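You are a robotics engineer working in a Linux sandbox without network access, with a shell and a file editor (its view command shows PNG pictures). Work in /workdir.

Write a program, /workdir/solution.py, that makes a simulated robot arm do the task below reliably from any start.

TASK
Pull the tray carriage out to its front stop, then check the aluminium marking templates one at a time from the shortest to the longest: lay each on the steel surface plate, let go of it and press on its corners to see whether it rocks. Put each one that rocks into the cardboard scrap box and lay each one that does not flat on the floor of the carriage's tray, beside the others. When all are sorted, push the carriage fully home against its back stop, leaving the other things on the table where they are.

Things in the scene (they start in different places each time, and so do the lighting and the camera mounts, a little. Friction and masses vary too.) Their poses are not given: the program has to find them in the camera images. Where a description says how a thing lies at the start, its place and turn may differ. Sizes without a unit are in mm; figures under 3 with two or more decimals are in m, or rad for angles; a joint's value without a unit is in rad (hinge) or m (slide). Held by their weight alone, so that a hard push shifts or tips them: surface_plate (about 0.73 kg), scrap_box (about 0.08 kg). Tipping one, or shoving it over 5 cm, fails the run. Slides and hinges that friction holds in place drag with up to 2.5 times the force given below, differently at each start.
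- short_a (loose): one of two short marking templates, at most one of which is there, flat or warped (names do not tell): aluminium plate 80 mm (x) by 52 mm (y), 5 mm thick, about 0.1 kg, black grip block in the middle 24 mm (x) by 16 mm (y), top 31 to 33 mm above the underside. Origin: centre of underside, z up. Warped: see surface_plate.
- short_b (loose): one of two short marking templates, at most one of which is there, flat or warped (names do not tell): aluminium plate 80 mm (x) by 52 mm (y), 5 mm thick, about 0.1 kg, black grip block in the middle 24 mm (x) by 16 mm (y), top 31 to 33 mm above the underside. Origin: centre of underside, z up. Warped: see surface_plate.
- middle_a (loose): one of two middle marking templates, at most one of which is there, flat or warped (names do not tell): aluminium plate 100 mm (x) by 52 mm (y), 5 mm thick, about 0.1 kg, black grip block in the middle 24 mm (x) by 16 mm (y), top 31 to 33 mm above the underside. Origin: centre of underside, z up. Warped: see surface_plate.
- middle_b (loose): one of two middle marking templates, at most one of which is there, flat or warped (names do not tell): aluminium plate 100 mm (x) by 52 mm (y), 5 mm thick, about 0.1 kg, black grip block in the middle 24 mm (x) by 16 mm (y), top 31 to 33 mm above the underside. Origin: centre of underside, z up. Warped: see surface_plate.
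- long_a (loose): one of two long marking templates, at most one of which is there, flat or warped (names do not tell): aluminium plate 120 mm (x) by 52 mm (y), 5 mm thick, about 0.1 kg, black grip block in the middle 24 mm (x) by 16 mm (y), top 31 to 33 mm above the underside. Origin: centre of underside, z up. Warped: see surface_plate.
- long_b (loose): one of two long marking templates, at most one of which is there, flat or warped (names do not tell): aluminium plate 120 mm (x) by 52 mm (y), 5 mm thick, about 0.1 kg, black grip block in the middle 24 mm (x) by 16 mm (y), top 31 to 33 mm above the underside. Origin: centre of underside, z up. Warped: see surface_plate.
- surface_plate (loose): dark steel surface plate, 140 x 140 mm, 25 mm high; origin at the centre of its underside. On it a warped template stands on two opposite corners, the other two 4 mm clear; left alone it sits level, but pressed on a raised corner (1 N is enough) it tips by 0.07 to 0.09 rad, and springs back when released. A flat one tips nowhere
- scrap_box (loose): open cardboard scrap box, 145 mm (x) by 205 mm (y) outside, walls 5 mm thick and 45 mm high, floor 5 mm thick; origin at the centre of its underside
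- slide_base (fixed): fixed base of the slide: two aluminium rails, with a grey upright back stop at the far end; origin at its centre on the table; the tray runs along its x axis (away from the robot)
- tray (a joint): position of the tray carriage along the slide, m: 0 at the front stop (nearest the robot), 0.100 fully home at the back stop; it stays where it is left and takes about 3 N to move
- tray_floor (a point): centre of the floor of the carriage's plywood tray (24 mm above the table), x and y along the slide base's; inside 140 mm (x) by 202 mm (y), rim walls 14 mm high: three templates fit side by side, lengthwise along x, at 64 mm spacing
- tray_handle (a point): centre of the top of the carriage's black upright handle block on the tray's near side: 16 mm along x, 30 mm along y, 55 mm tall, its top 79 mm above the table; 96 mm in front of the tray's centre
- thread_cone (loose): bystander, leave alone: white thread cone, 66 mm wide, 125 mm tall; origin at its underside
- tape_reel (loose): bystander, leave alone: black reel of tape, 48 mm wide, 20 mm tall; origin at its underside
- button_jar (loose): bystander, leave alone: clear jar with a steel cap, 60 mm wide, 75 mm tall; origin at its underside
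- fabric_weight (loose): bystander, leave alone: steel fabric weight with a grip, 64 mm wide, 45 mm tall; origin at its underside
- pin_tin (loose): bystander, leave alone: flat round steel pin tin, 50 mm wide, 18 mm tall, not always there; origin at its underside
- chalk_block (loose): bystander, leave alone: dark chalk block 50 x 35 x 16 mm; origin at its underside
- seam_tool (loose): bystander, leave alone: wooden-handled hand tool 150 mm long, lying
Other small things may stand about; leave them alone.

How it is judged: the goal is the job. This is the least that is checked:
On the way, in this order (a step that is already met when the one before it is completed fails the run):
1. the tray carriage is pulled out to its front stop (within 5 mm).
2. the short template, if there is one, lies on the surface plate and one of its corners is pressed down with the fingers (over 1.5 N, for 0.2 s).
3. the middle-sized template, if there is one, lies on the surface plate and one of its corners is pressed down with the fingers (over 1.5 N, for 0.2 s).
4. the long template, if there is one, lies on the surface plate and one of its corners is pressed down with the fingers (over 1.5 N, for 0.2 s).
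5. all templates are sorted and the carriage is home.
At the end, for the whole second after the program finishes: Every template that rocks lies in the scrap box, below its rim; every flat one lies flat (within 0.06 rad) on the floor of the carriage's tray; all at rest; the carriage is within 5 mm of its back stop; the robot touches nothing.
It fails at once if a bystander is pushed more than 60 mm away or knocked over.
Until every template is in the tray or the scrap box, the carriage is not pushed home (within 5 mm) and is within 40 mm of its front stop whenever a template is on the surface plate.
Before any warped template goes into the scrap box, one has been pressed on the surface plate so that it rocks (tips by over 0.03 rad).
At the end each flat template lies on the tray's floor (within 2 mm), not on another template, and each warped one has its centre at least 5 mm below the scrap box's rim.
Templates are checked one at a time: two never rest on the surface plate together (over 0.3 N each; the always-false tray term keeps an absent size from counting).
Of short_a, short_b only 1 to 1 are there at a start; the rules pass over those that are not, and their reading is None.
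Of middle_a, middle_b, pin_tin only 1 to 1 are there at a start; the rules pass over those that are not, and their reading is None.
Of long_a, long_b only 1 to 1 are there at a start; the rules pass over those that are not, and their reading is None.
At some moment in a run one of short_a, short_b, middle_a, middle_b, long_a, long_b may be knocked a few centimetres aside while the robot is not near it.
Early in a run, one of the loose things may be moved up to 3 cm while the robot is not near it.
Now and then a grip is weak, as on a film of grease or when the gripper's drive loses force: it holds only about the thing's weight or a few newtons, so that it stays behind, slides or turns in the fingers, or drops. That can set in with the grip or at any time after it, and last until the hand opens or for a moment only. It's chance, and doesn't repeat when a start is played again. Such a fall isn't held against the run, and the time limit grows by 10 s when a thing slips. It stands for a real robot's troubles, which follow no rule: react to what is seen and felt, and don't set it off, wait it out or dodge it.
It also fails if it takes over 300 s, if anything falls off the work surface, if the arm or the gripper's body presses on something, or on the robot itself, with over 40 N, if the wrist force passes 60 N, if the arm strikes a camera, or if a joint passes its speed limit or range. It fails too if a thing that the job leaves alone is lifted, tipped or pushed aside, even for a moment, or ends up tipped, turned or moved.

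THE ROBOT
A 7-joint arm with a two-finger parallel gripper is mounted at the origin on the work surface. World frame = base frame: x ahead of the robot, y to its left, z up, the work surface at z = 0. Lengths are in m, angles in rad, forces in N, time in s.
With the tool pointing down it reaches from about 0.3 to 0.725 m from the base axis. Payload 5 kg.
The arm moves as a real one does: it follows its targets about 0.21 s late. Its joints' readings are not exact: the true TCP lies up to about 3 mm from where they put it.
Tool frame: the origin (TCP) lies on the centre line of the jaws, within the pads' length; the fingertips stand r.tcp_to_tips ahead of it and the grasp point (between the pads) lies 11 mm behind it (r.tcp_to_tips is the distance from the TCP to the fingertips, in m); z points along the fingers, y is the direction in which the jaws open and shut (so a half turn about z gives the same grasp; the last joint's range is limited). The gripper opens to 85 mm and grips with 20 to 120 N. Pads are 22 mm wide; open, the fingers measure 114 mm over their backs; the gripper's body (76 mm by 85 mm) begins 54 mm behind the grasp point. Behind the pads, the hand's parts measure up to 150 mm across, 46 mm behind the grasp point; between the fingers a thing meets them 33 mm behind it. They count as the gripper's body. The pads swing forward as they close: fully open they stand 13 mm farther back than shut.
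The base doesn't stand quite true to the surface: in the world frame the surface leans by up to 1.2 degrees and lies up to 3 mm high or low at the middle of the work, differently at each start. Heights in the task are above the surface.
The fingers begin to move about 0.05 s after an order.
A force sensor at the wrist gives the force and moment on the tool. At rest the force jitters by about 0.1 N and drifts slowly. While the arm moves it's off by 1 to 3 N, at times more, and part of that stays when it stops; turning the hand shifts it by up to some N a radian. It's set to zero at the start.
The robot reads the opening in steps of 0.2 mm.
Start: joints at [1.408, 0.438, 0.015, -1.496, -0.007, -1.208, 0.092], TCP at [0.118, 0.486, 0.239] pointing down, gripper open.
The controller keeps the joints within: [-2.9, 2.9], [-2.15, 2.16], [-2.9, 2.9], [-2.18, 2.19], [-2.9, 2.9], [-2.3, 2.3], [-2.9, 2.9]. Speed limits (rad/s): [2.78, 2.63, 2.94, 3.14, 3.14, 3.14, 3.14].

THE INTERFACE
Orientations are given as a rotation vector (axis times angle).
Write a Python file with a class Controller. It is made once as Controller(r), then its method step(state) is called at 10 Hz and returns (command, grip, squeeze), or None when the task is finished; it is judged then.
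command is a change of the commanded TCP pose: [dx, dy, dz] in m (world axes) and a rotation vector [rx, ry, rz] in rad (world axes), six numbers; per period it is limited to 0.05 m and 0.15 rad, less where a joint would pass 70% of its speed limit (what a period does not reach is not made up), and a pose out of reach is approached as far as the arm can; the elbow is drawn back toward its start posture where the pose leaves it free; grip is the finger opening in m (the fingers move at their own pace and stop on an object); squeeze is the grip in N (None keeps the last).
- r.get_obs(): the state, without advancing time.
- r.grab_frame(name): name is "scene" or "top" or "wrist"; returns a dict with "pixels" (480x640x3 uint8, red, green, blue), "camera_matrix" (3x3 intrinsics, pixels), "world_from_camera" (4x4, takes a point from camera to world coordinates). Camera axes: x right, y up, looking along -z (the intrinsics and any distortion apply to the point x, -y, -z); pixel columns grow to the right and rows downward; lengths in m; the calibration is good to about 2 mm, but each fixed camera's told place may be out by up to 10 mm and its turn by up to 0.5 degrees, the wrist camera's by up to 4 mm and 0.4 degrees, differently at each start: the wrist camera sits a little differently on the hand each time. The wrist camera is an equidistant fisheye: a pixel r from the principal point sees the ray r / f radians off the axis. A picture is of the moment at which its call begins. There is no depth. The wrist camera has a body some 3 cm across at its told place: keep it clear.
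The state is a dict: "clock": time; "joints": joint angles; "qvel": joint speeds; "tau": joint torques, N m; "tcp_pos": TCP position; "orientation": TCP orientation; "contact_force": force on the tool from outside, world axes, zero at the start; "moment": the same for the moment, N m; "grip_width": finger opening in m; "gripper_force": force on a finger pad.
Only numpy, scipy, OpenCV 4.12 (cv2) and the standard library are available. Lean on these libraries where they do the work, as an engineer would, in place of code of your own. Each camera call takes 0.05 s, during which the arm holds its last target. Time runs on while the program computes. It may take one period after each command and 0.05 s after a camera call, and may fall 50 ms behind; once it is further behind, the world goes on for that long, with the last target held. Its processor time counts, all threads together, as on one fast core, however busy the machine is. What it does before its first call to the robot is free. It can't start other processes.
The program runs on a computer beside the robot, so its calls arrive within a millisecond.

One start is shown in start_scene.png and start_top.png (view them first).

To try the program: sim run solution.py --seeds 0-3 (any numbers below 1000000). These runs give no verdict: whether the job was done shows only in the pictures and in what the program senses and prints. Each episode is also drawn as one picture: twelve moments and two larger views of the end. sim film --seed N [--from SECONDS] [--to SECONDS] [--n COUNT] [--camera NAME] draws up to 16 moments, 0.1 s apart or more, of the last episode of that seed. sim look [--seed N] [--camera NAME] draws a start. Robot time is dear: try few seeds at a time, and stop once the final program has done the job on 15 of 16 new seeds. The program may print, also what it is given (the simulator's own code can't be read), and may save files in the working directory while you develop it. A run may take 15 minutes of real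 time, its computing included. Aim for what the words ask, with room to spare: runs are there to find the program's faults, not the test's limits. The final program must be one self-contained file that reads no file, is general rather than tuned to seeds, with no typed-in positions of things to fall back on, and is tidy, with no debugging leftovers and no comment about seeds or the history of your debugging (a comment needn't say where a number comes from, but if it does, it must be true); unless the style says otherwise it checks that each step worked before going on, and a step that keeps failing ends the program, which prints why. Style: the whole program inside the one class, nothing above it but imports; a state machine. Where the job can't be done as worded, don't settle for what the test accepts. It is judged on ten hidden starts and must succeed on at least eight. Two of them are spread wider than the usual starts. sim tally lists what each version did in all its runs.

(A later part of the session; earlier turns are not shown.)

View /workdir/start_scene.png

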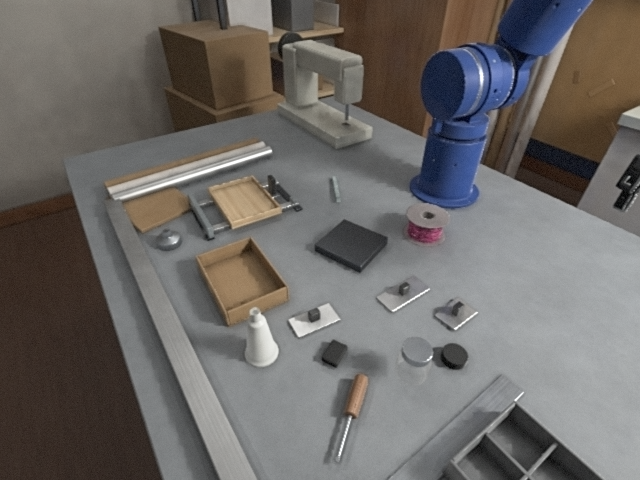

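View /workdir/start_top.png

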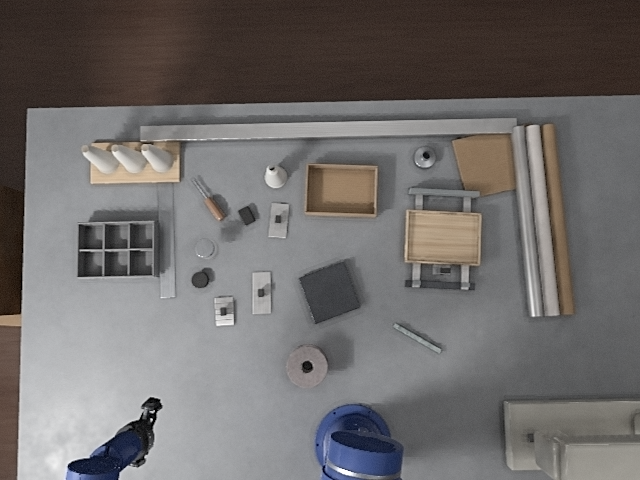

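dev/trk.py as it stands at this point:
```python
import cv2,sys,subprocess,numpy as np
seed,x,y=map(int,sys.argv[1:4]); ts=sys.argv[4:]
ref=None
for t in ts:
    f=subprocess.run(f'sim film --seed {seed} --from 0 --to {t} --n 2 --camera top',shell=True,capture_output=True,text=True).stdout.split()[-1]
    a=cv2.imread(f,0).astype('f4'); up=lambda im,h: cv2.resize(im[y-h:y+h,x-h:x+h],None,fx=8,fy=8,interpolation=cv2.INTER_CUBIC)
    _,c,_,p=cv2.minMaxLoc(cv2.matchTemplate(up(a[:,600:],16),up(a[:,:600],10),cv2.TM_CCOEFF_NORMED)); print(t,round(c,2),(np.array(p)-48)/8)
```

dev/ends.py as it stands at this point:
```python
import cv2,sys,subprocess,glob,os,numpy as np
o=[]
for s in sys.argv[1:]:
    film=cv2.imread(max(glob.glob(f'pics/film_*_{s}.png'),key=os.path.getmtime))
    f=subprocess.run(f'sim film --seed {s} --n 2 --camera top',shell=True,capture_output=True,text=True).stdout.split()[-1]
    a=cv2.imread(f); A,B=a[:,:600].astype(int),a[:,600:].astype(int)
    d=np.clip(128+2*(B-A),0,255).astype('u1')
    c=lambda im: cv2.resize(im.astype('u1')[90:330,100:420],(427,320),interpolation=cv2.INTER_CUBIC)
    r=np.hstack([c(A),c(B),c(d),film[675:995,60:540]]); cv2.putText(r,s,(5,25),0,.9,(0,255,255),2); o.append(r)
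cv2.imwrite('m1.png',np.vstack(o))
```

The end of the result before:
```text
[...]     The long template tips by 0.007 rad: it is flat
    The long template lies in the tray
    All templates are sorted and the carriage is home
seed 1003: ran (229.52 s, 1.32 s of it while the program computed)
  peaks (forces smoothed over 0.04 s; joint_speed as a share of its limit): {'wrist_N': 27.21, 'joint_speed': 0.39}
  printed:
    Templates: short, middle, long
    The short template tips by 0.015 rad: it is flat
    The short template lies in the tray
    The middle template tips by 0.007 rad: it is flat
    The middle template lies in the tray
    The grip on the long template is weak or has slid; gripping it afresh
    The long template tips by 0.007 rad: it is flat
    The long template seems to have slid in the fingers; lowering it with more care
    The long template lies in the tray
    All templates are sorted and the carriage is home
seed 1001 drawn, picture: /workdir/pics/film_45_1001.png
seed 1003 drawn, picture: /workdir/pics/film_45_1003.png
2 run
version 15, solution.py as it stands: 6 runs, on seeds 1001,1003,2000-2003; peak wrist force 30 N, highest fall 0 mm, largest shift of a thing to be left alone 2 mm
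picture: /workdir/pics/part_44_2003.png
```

```bash
cd /workdir && python3 dev/trk.py 1001 173 260 50 80 90 230; python3 dev/trk.py 1003 223 269 26 80 228; sim film --seed 1003 --from 92 --to 99.5 --n 16 --camera wrist
```

View /workdir/pics/part_44_2003.png

```text
50 1.0 [0. 0.]
80 0.87 [-0.125  0.125]
90 0.87 [-0.125  0.125]
230 0.99 [-0.125  0.25 ]
26 0.93 [0. 0.]
80 0.93 [0. 0.]
228 0.87 [0.  0.5]
picture: /workdir/pics/part_52_1003.png
```

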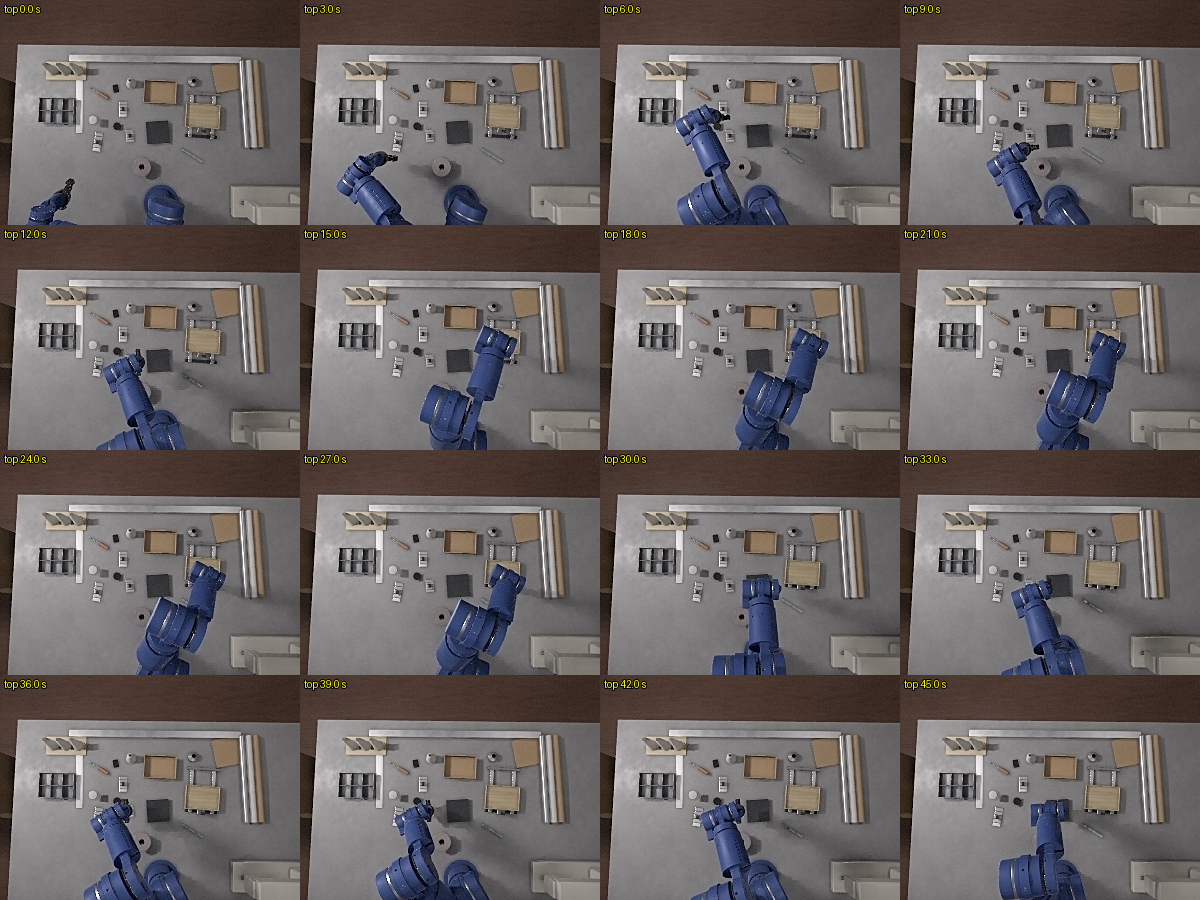

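```bash
cd /workdir && cp solution.py dev/final_b.py && sim run solution.py --seeds 2004-2007; sim tally | tail -1; python3 dev/ends.py 2004 2005 2006 2007
```

View /workdir/m1.png

```text
seed 2004: ran (210.19 s, 1.44 s of it while the program computed)
  peaks (forces smoothed over 0.04 s; joint_speed as a share of its limit): {'wrist_N': 26.55, 'joint_speed': 0.39}
  printed:
    Templates: short, middle, long
    The short template tips by 0.008 rad: it is flat
    The short template lies in the tray
    The middle template tips by 0.095 rad: it rocks
    The middle template lies in the box
    The long template tips by 0.084 rad: it rocks
    The long template lies in the box
    All templates are sorted and the carriage is home
seed 2005: ran (226.87 s, 1.47 s of it while the program computed)
  peaks (forces smoothed over 0.04 s; joint_speed as a share of its limit): {'wrist_N': 26.52, 'joint_speed': 0.4}
  printed:
    Templates: short, middle, long
    The short template tips by 0.008 rad: it is flat
    The grip on the short template is weak or has slid; gripping it afresh
    The short template lies in the tray
    The middle template tips by 0.007 rad: it is flat
    The middle template lies in the tray
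    The long template tips by 0.007 rad: it is flat
    The long template lies in the tray
    All templates are sorted and the carriage is home
seed 2006: ran (225.87 s, 1.77 s of it while the program computed)
  peaks (forces smoothed over 0.04 s; joint_speed as a share of its limit): {'wrist_N': 26.19, 'joint_speed': 0.41}
  printed:
    Templates: short, middle, long
    The short template tips by 0.092 rad: it rocks
    The short template lies in the box
    The middle template tips by 0.087 rad: it rocks
    The grip on the middle template is weak or has slid; gripping it afresh
    The middle template lies in the box
    The long template tips by 0.077 rad: it rocks
    The long template lies in the box
    All templates are sorted and the carriage is home
seed 2007: ran (159.92 s, 1.27 s of it while the program computed)
  peaks (forces smoothed over 0.04 s; joint_speed as a share of its limit): {'wrist_N': 23.44, 'joint_speed': 0.39}
  printed:
    Templates: short, long
    The short template tips by 0.008 rad: it is flat
    The short template lies in the tray
    The long template tips by 0.084 rad: it rocks
    The long template seems to have slid in the fingers; lowering it with more care
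    The long template lies in the box
    All templates are sorted and the carriage is home
seed 2004 drawn, picture: /workdir/pics/film_49_2004.png
seed 2005 drawn, picture: /workdir/pics/film_49_2005.png
seed 2006 drawn, picture: /workdir/pics/film_49_2006.png
seed 2007 drawn, picture: /workdir/pics/film_49_2007.png
4 run
version 15, solution.py as it stands: 10 runs, on seeds 1001,1003,2000-2007; peak wrist force 30 N, highest fall 0 mm, largest shift of a thing to be left alone 2 mm
```

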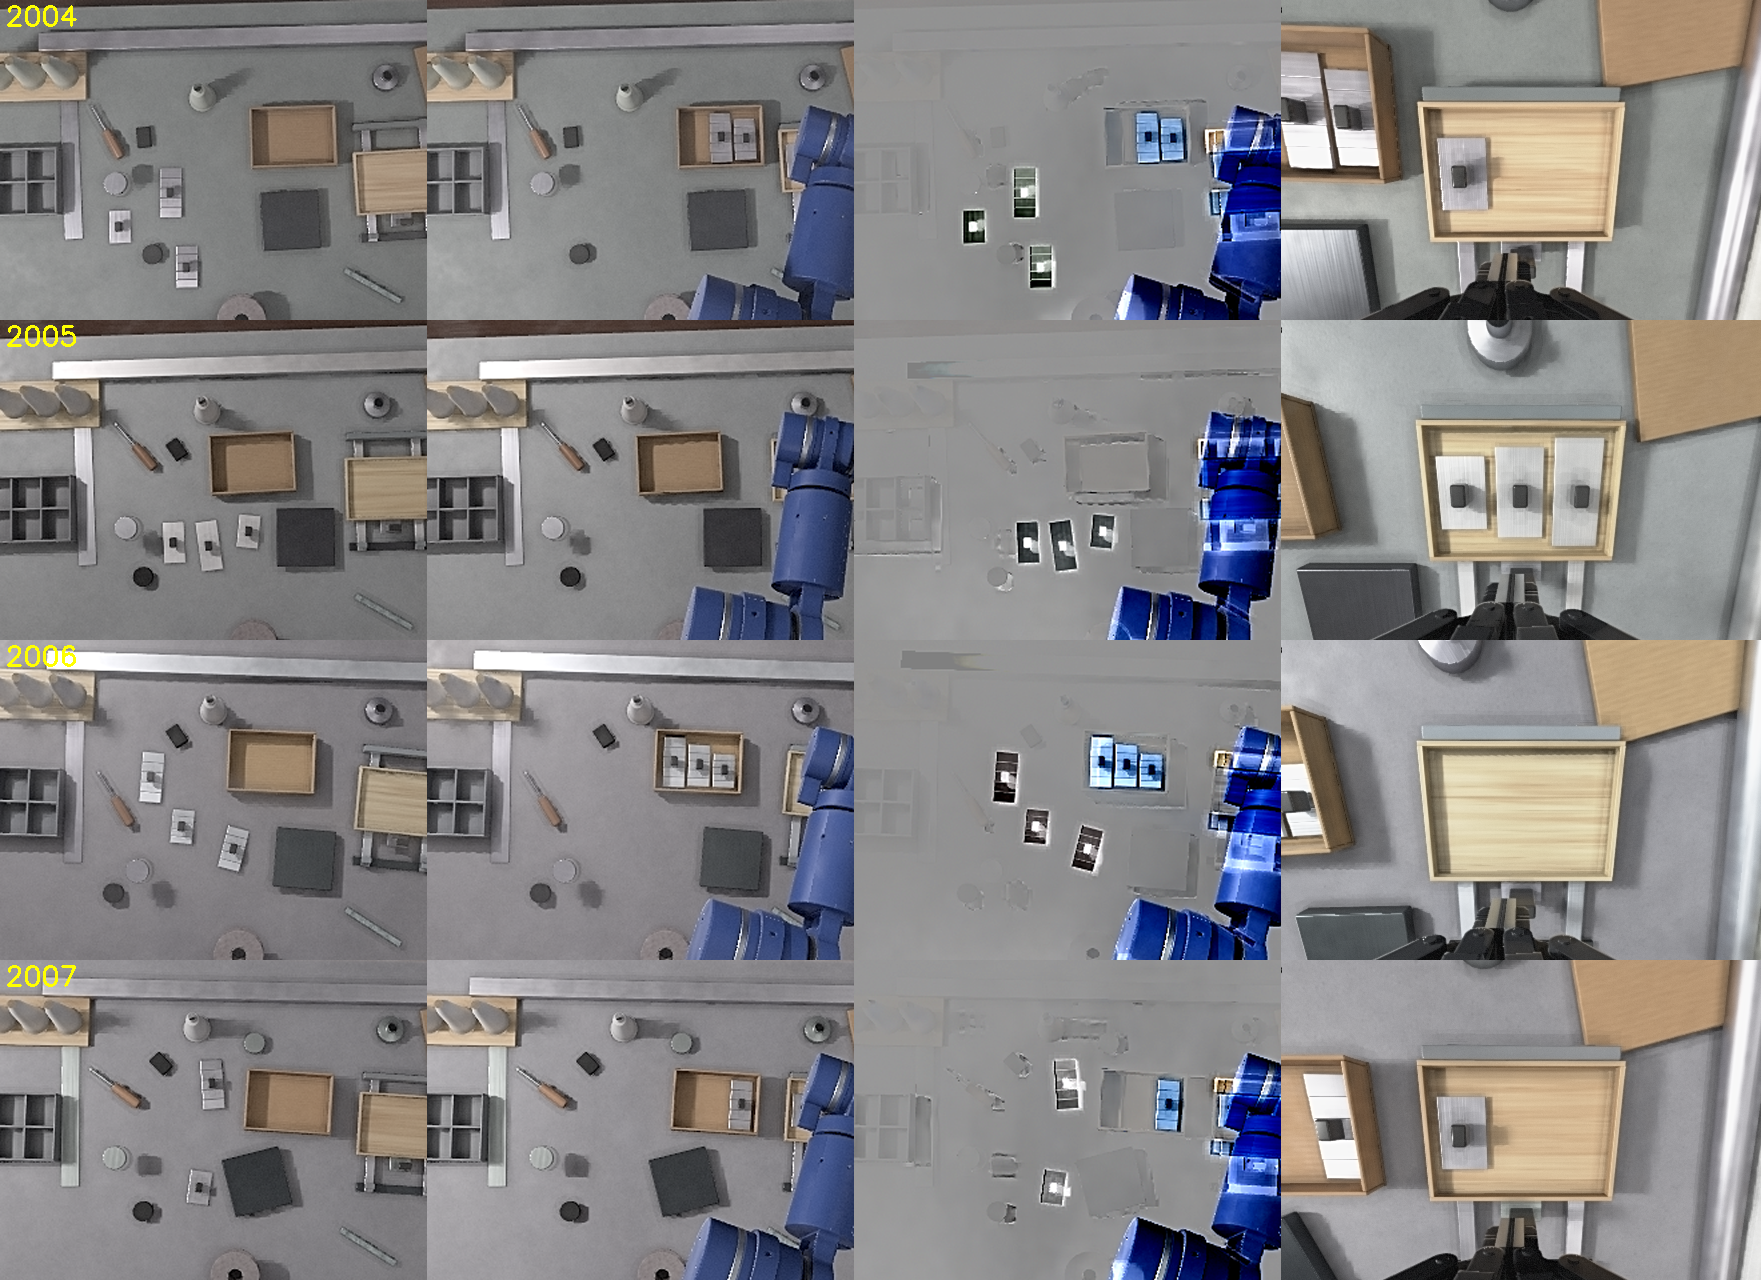

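```bash
cd /workdir && sim run solution.py --seeds 2008-2011; sim tally | tail -1; python3 dev/ends.py 2008 2009 2010 2011
```

View /workdir/m1.png

```text
seed 2008: ran (156.0 s, 1.25 s of it while the program computed)
  peaks (forces smoothed over 0.04 s; joint_speed as a share of its limit): {'wrist_N': 26.95, 'joint_speed': 0.39}
  printed:
    Templates: short, long
    The short template tips by 0.085 rad: it rocks
    The short template lies in the box
    The long template tips by 0.007 rad: it is flat
    The long template lies in the tray
    All templates are sorted and the carriage is home
seed 2009: ran (162.82 s, 1.32 s of it while the program computed)
  peaks (forces smoothed over 0.04 s; joint_speed as a share of its limit): {'wrist_N': 23.33, 'joint_speed': 0.42}
  printed:
    Templates: short, long
    The short template tips by 0.085 rad: it rocks
    The grip on the short template is weak or has slid; gripping it afresh
    The short template lies in the box
    The long template tips by 0.077 rad: it rocks
    The long template lies in the box
    All templates are sorted and the carriage is home
seed 2010: ran (210.96 s, 1.51 s of it while the program computed)
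  peaks (forces smoothed over 0.04 s; joint_speed as a share of its limit): {'wrist_N': 29.0, 'joint_speed': 0.4}
  printed:
    Templates: short, middle, long
    The short template tips by 0.092 rad: it rocks
    The short template lies in the box
    The middle template tips by 0.007 rad: it is flat
    The middle template lies in the tray
    The long template tips by 0.014 rad: it is flat
    The long template lies in the tray
    All templates are sorted and the carriage is home
seed 2011: ran (167.23 s, 1.23 s of it while the program computed)
  peaks (forces smoothed over 0.04 s; joint_speed as a share of its limit): {'wrist_N': 37.18, 'joint_speed': 0.39}
  printed:
    Templates: short, long
    The short template tips by 0.092 rad: it rocks
    The short template lies in the box
    The long template tips by 0.084 rad: it rocks
    The grip on the long template is weak or has slid; gripping it afresh
    The long template lies in the box
    All templates are sorted and the carriage is home
seed 2008 drawn, picture: /workdir/pics/film_53_2008.png
seed 2009 drawn, picture: /workdir/pics/film_53_2009.png
seed 2010 drawn, picture: /workdir/pics/film_53_2010.png
seed 2011 drawn, picture: /workdir/pics/film_53_2011.png
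4 run
version 15, solution.py as it stands: 14 runs, on seeds 1001,1003,2000-2011; peak wrist force 37 N, highest fall 0 mm, largest shift of a thing to be left alone 2 mm
```

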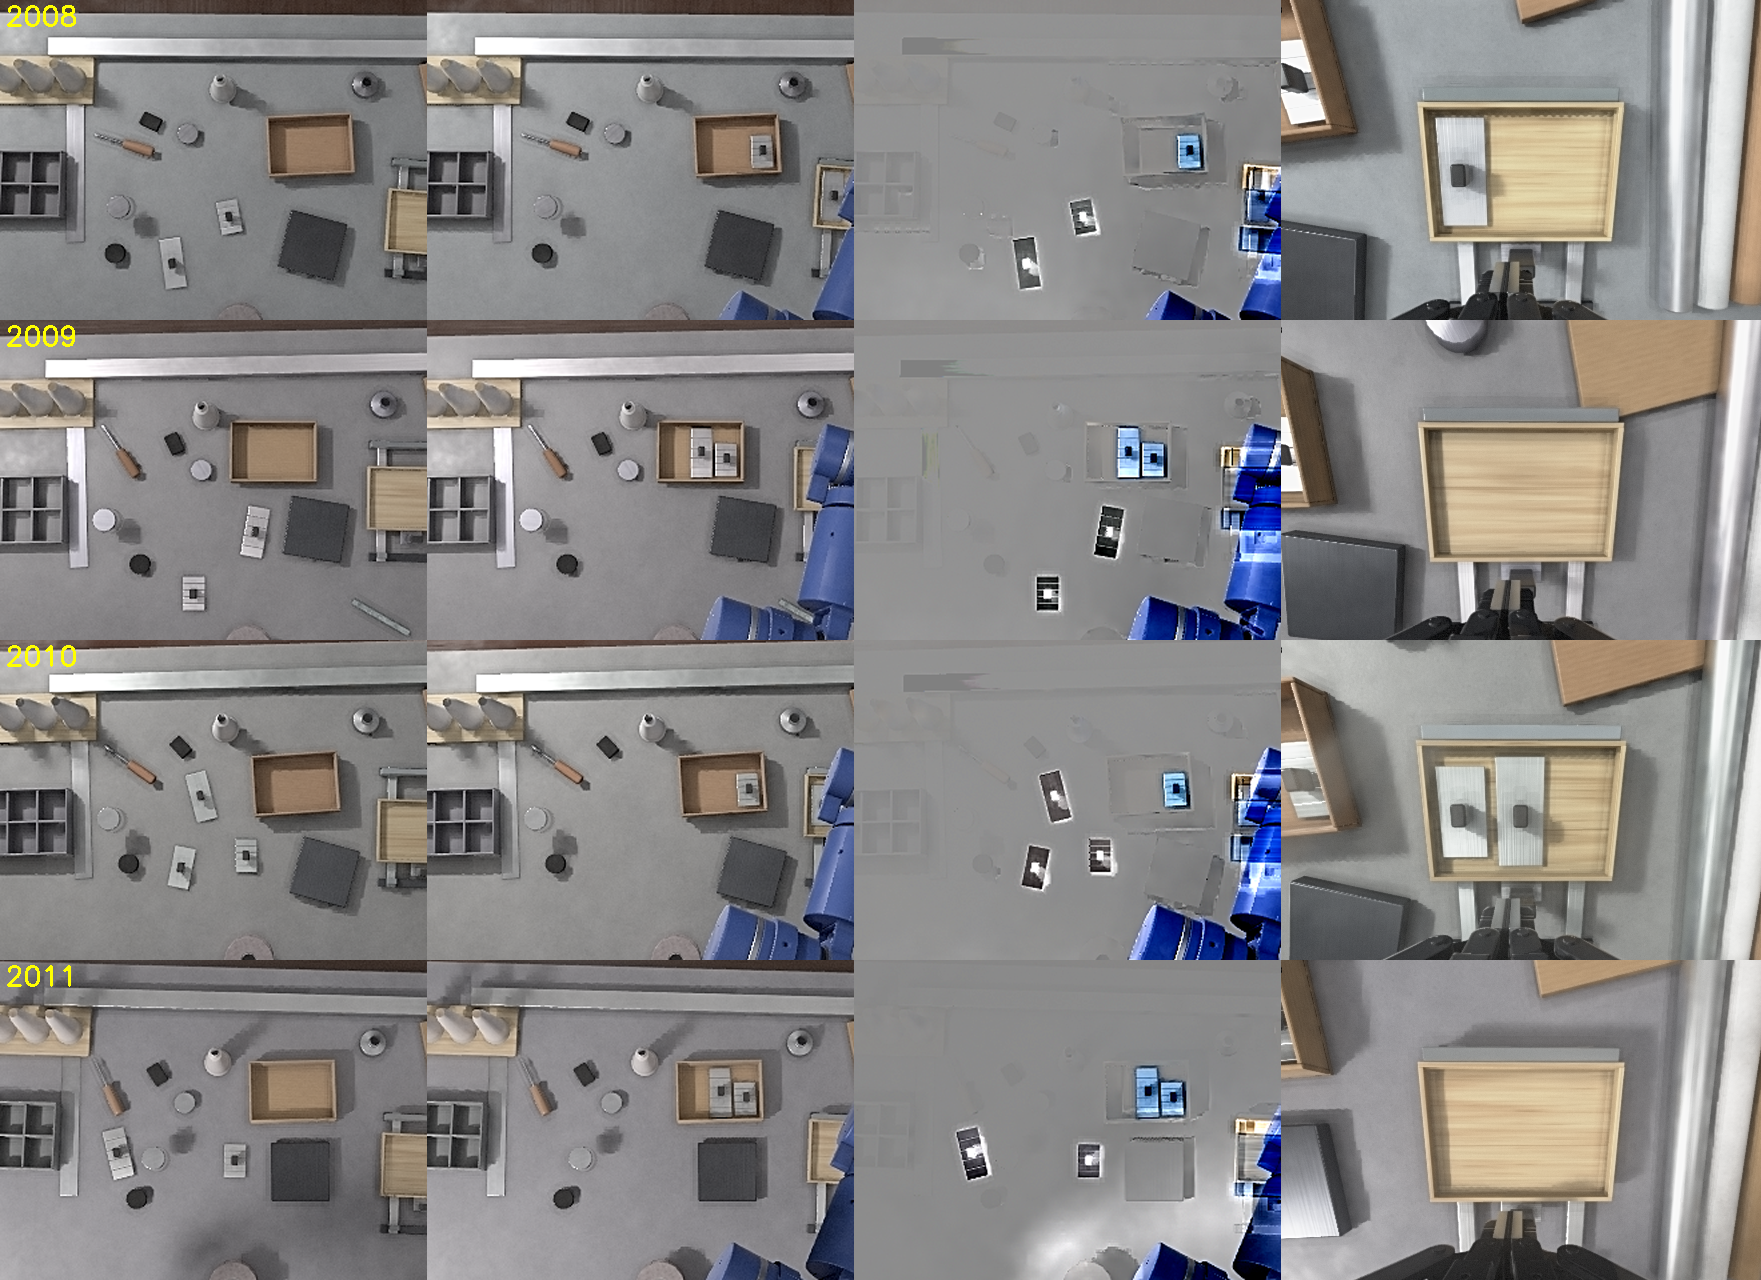

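```bash
cd /workdir && sim run solution.py --seeds 2012-2015; sim tally | tail -1; python3 dev/ends.py 2012 2013 2014 2015
```

View /workdir/m1.png

```text
seed 2012: ran (163.31 s, 1.36 s of it while the program computed)
  peaks (forces smoothed over 0.04 s; joint_speed as a share of its limit): {'wrist_N': 46.21, 'joint_speed': 0.4}
  printed:
    Templates: short, long
    The short template tips by 0.015 rad: it is flat
    The short template lies in the tray
    The long template tips by 0.007 rad: it is flat
    The long template lies in the tray
    All templates are sorted and the carriage is home
seed 2013: ran (210.04 s, 1.69 s of it while the program computed)
  peaks (forces smoothed over 0.04 s; joint_speed as a share of its limit): {'wrist_N': 27.86, 'joint_speed': 0.41}
  printed:
    Templates: short, middle, long
    The short template tips by 0.092 rad: it rocks
    The short template lies in the box
    The middle template tips by 0.087 rad: it rocks
    The middle template lies in the box
    The long template tips by 0.014 rad: it is flat
    The long template lies in the tray
    All templates are sorted and the carriage is home
seed 2014: ran (228.45 s, 1.45 s of it while the program computed)
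  peaks (forces smoothed over 0.04 s; joint_speed as a share of its limit): {'wrist_N': 28.57, 'joint_speed': 0.44}
  printed:
    Templates: short, middle, long
    The short template tips by 0.008 rad: it is flat
    The short template lies in the tray
    The middle template tips by 0.007 rad: it is flat
    The middle template lies in the tray
    The grip on the long template is weak or has slid; gripping it afresh
    The grip on the long template is weak or has slid; gripping it afresh
    The long template tips by 0.007 rad: it is flat
    The long template lies in the tray
    All templates are sorted and the carriage is home
seed 2015: ran (212.92 s, 1.68 s of it while the program computed)
  peaks (forces smoothed over 0.04 s; joint_speed as a share of its limit): {'wrist_N': 25.93, 'joint_speed': 0.4}
  printed:
    Templates: short, middle, long
    The short template tips by 0.008 rad: it is flat
    The short template lies in the tray
    The middle template tips by 0.087 rad: it rocks
    The middle template lies in the box
    The long template tips by 0.084 rad: it rocks
    The long template lies in the box
    All templates are sorted and the carriage is home
seed 2012 drawn, picture: /workdir/pics/film_57_2012.png
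seed 2013 drawn, picture: /workdir/pics/film_57_2013.png
seed 2014 drawn, picture: /workdir/pics/film_57_2014.png
seed 2015 drawn, picture: /workdir/pics/film_57_2015.png
4 run
version 15, solution.py as it stands: 18 runs, on seeds 1001,1003,2000-2015; peak wrist force 46 N, highest fall 0 mm, largest shift of a thing to be left alone 12 mm
```

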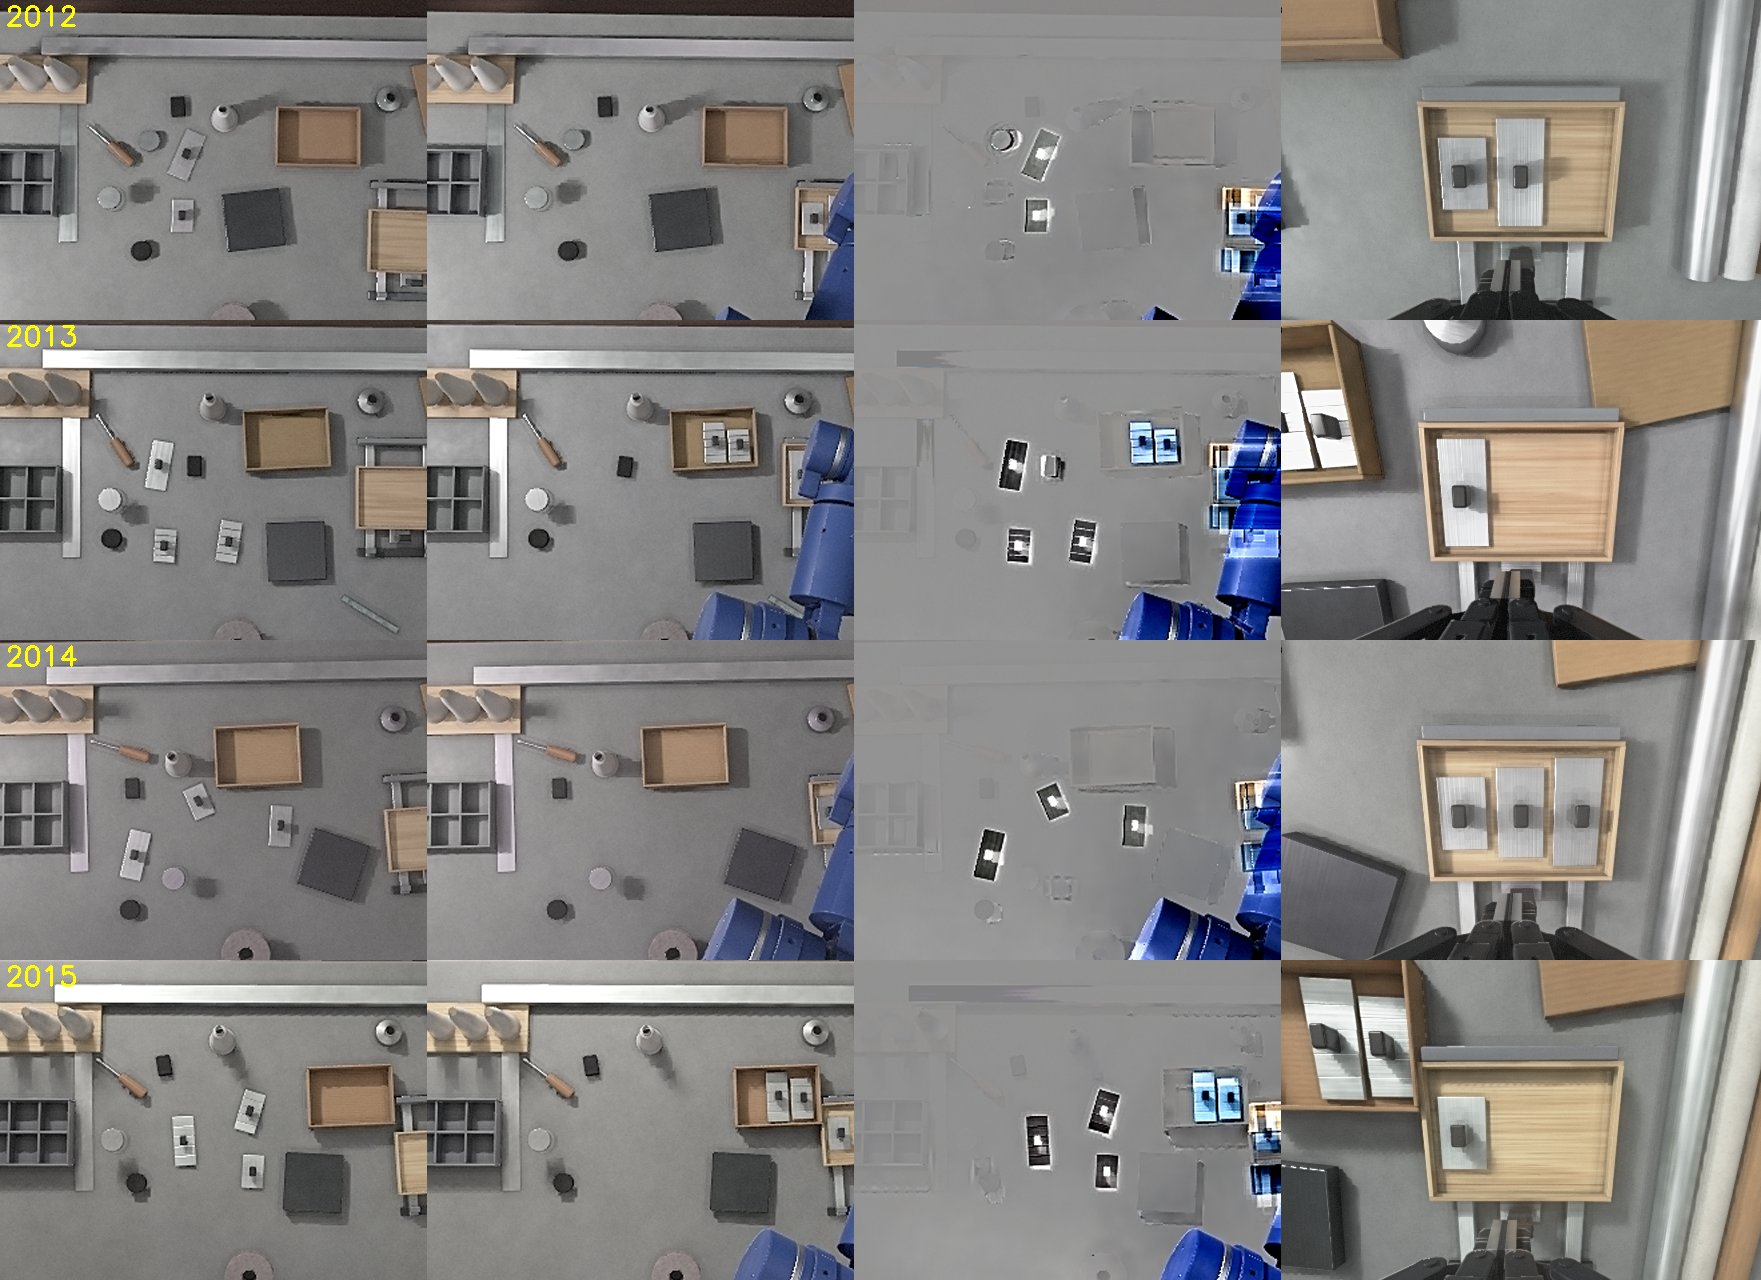

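```bash
cd /workdir && python3 dev/trk.py 2012 213 195 2 10 20 30 50 70 85 100 110 160; python3 dev/trk.py 2013 246 199 2 10 20 30 60 90 130 145 165 208
```

```text
2 1.0 [0. 0.]
10 1.0 [0. 0.]
20 1.0 [0. 0.]
30 0.99 [0. 0.]
50 1.0 [0. 0.]
70 0.89 [-2.    -0.875]
85 0.89 [-2.   -0.75]
100 0.42 [-3.375 -4.125]
110 0.91 [-1.875 -0.875]
160 0.92 [-2.   -0.75]
2 1.0 [0. 0.]
10 1.0 [0. 0.]
20 1.0 [0. 0.]
30 1.0 [0. 0.]
60 0.89 [2.5 0.5]
90 0.89 [2.5   0.375]
130 0.89 [2.5 0.5]
145 0.88 [2.5   0.375]
165 0.94 [2.75 0.5 ]
208 0.94 [2.75 0.5 ]
```

```bash
cd /workdir && fs=""; for a in "2012 50 70" "2013 30 60"; do set -- $a; fs="$fs $(sim film --seed $1 --from $2 --to $3 --n 8 --camera top | cut -d' ' -f2)"; done; python3 - $fs <<'E'
import cv2,sys,numpy as np
ims=[cv2.imread(f) for f in sys.argv[1:]]; print([i.shape for i in ims])
cv2.imwrite('m1.png',cv2.resize(np.vstack(ims),None,fx=1.5,fy=1.5,interpolation=cv2.INTER_CUBIC))
E
sim film --seed 2012 --from 88 --to 118 --n 16 --camera wrist
```

View /workdir/m1.png

```text
[(900, 1200, 3), (900, 1200, 3)]
picture: /workdir/pics/part_87_2012.png
```

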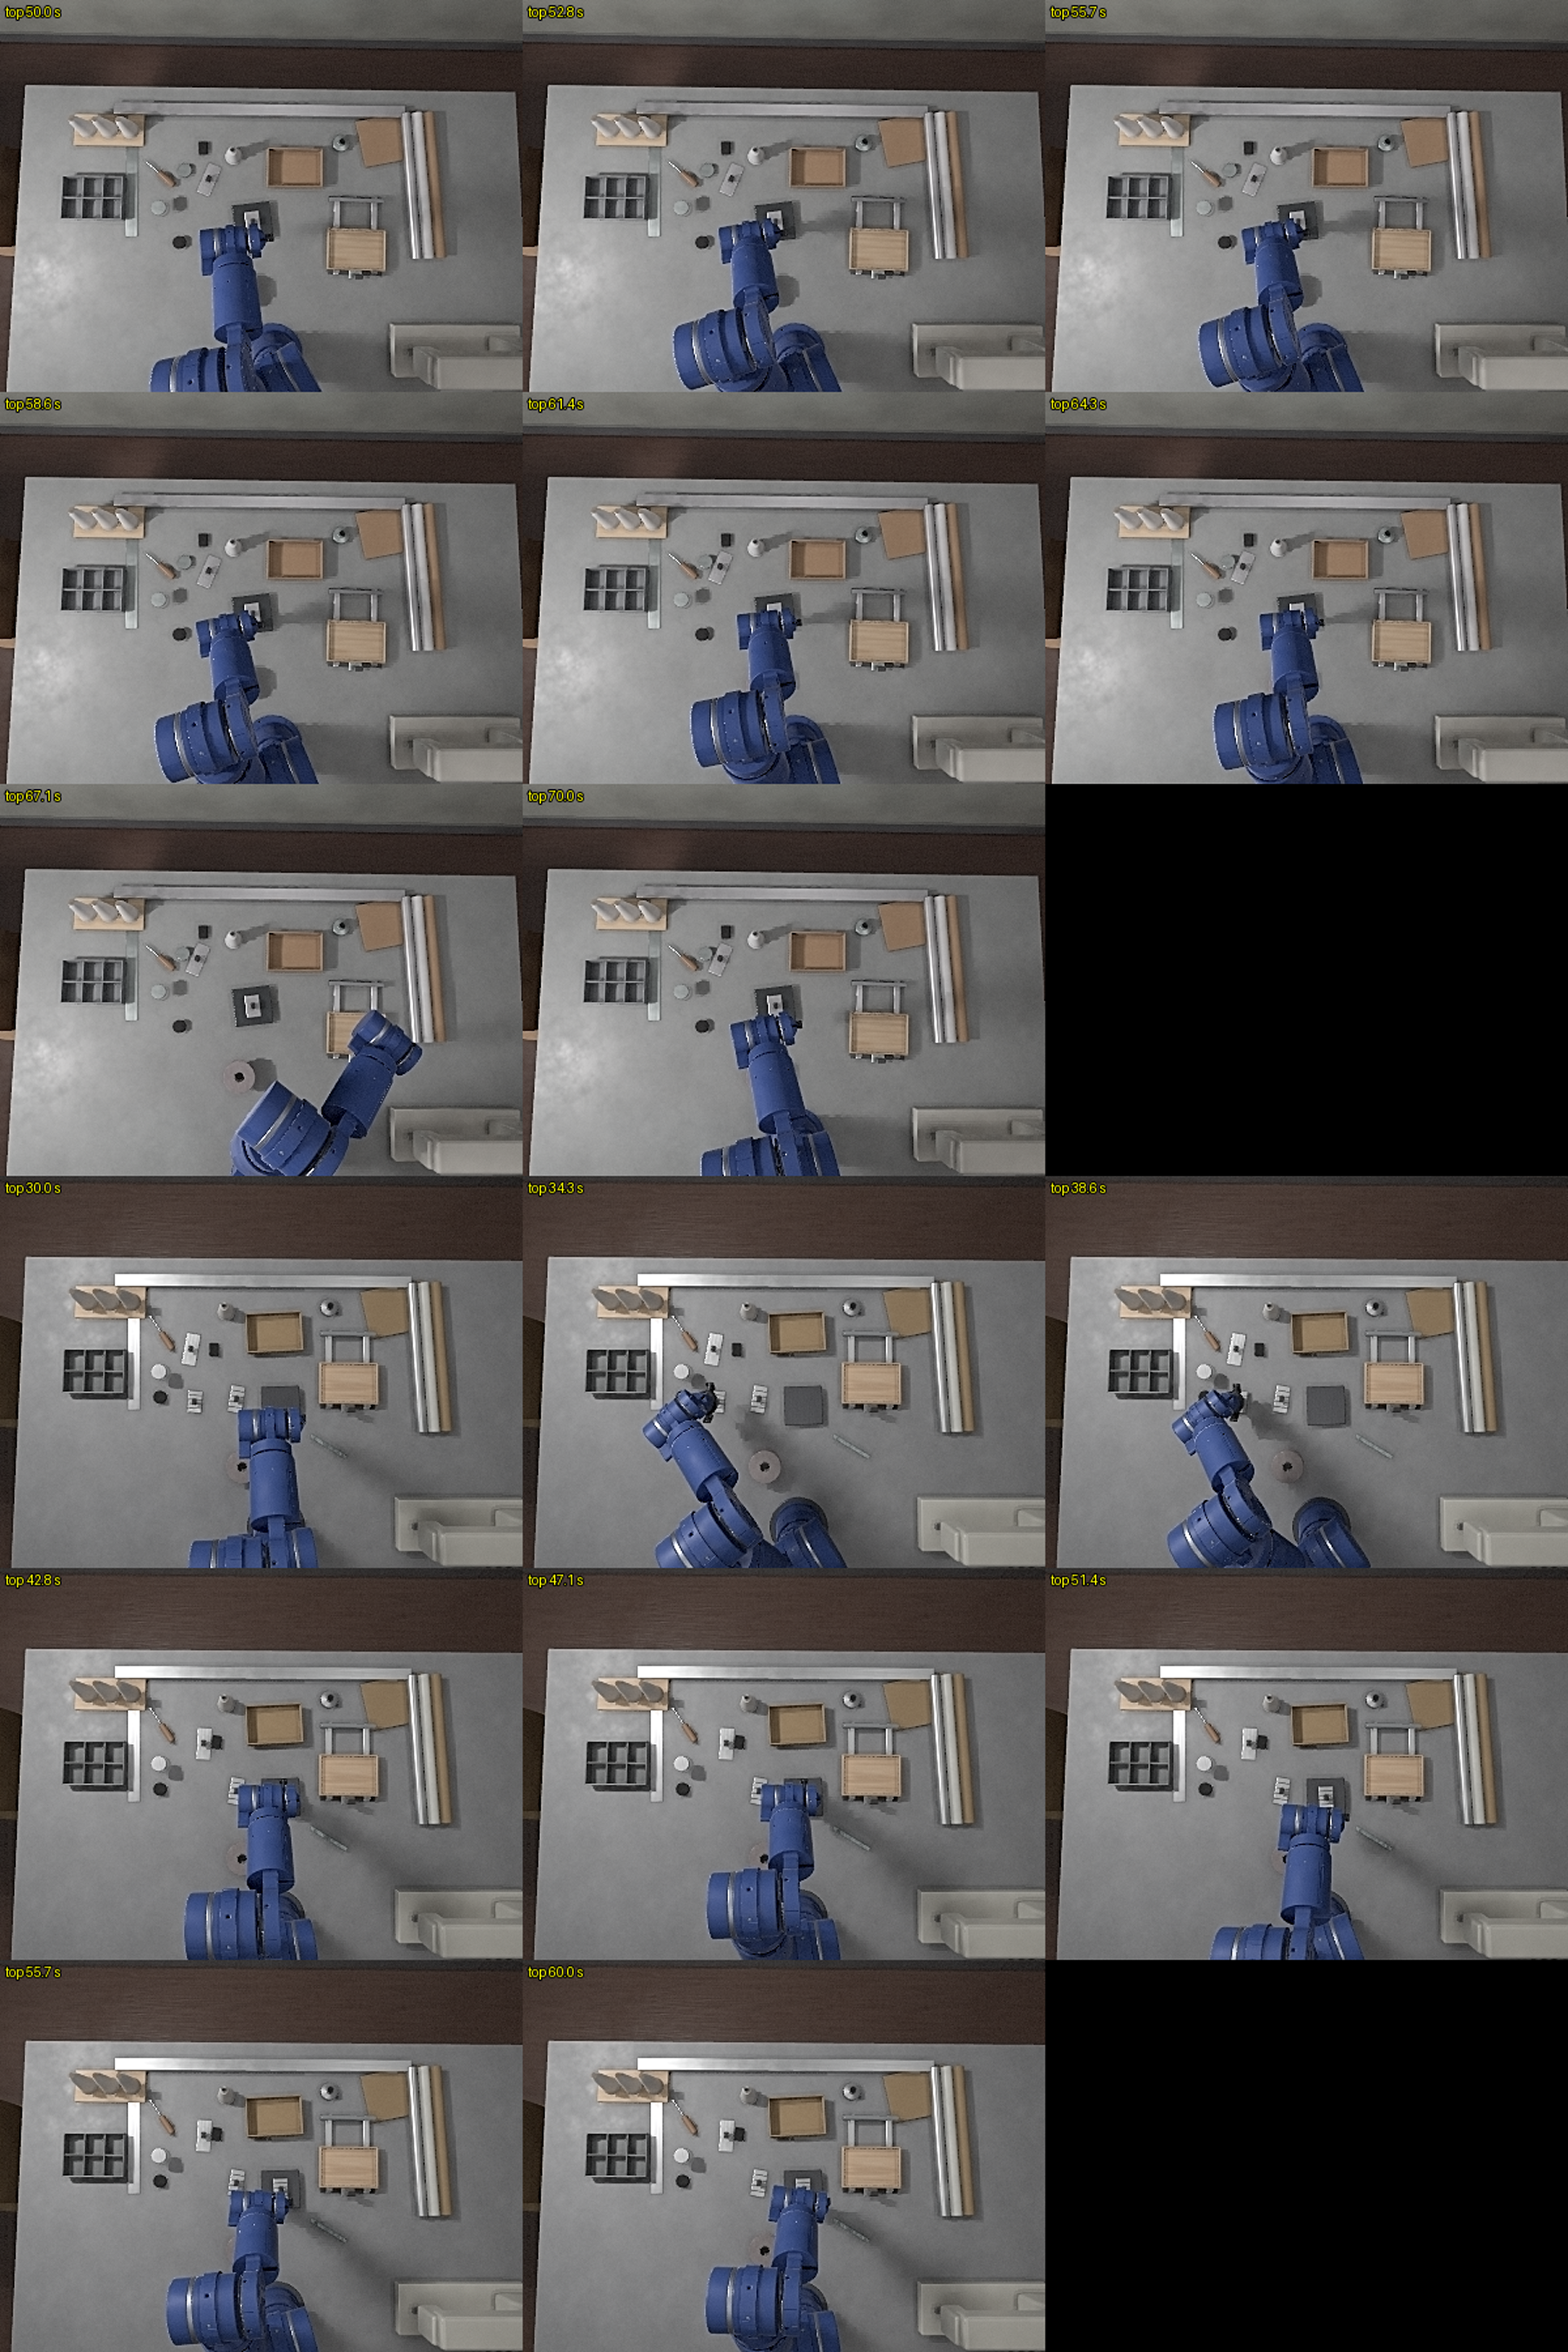

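```bash
cd /workdir && cmp solution.py dev/final_b.py && echo same; awk 'length>120' solution.py | wc -l; grep -nE "seed|debug|open\(|TODO" solution.py; diff dev/final_a.py solution.py | grep '^>' ; sim tally | tail -4
```

```text
same
0
>     TOUCH_FORCE, PRESS_FORCE, BUMP_FORCE, STOP_FORCE, SNAG_FORCE = 3.5, 11.0, 7.0, 13.0, 25.0
>         self.origins = {}               # where each template was first seen
>         self.landing = None             # where the gripped template is to be set down
>         self.origins = {name: self.poses[name] for name in self.queue}
>         self.goal = self.lying_in(place, x, y)
>         self.landing = self.goal
>         if self.has_rolled(template):
>             print(f"The {name} template has rolled off an edge; setting it upright on the plate")
>             fingertips = self.pose((0, 0, self.TIP_GAP))
>             template = template @ fingertips @ self.tilt(-self.roll_of(template), 0) @ np.linalg.inv(fingertips)
>             self.landing = self.lying_in("plate")
>         lean = 0.0 if turn else self.lean_to_reach(template, self.landing)
>         if (yield from self.creep(self.way_back(name) - self.DOWN, 0.015, self.TEST_LIFT, self.SNAG_FORCE)):
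>             yield from self.let_go()
>             return self.locate
>         if not (yield from self.move(self.at_height(self.landing @ np.linalg.inv(self.held), height), 0.25)):
>         stretch = slip + (0.011 if self.is_level(self.poses[name]) else 0.022)
>         free = self.target[2, 3] - (self.landing @ np.linalg.inv(self.held))[2, 3] - stretch
>         self.poses[name] = self.landing
>     def lying_in(self, place, x=0.0, y=0.0):
>         """The pose of a template that lies on the floor of the plate, box or tray."""
>         return self.poses[place] @ self.pose((x, y, self.FLOOR[place] + self.THICKNESS))
> 
>     def has_rolled(self, pose):
>         """Whether a template on the table leans well over to one side."""
>         return abs(self.roll_of(pose)) > 0.25 and not self.over("box", pose) and not self.over("tray", pose)
> 
>         over it and away from any neighbour, and lets the hand stay upright if the template has rolled.
>         Elsewhere, and where the hand must lean, they shut across it.
>         lengthwise = self.has_rolled(pose) or (on_table and self.lean_to_reach(pose) < 0.05)
>         return self.quarter_turn(pose) if lengthwise else 0.0
>     def way_back(self, name):
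>         """The sideways share of a lift: a template knocked across the table leaves whatever stopped it."""
>         pose = self.poses[name]
>         knock = self.distance(self.origins[name], pose)
>         if name in self.rocks or self.over("plate", pose) or not 0.012 < knock < 0.1:
>             return np.zeros(3)
>         return 0.6 * (self.origins[name] - pose)[:3, 3] * (1, 1, 0) / knock
> 
>             if self.is_level(hint) or self.has_rolled(hint):
>                 yield from self.travel(self.overhead(self.level(hint), 0.25, 0.0 if turn else 0.005, turn))
>             if name and self.has_rolled(pose):
>                 break       # what it leans against may hide it from another viewpoint
>         if len(names) == 1:
>             match, pose = self.fit_fallen(view, names[0], hint, yaws)
>             if match > self.GOOD_MATCH:
>                 return names[0] if match > self.SURE_MATCH else None, pose
>         """The best match and pose of a template that may lie at any height or lean on something."""
>         fits = [self.fit_template(view, name, start)[::-1] for start in starts]
>         return max(fits, key=lambda fit: fit[0], default=(0.0, None))
> 
>     @staticmethod
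>     def roll_of(pose):
>         return np.arctan2(pose[2, 1], pose[2, 2])
version 12, dev/dev2.py: 3 runs, on seeds 7-8,101; peak wrist force 28 N, highest fall 50 mm, largest shift of a thing to be left alone 0 mm
version 13, solution.py: 4 runs, on seeds 1000-1003; peak wrist force 27 N, highest fall 2 mm, largest shift of a thing to be left alone 4 mm
version 14, dev/dev.py: 2 runs, on seeds 1000,1003; peak wrist force 29 N, highest fall 3 mm, largest shift of a thing to be left alone 3 mm
version 15, solution.py as it stands: 18 runs, on seeds 1001,1003,2000-2015; peak wrist force 46 N, highest fall 0 mm, largest shift of a thing to be left alone 12 mm
```

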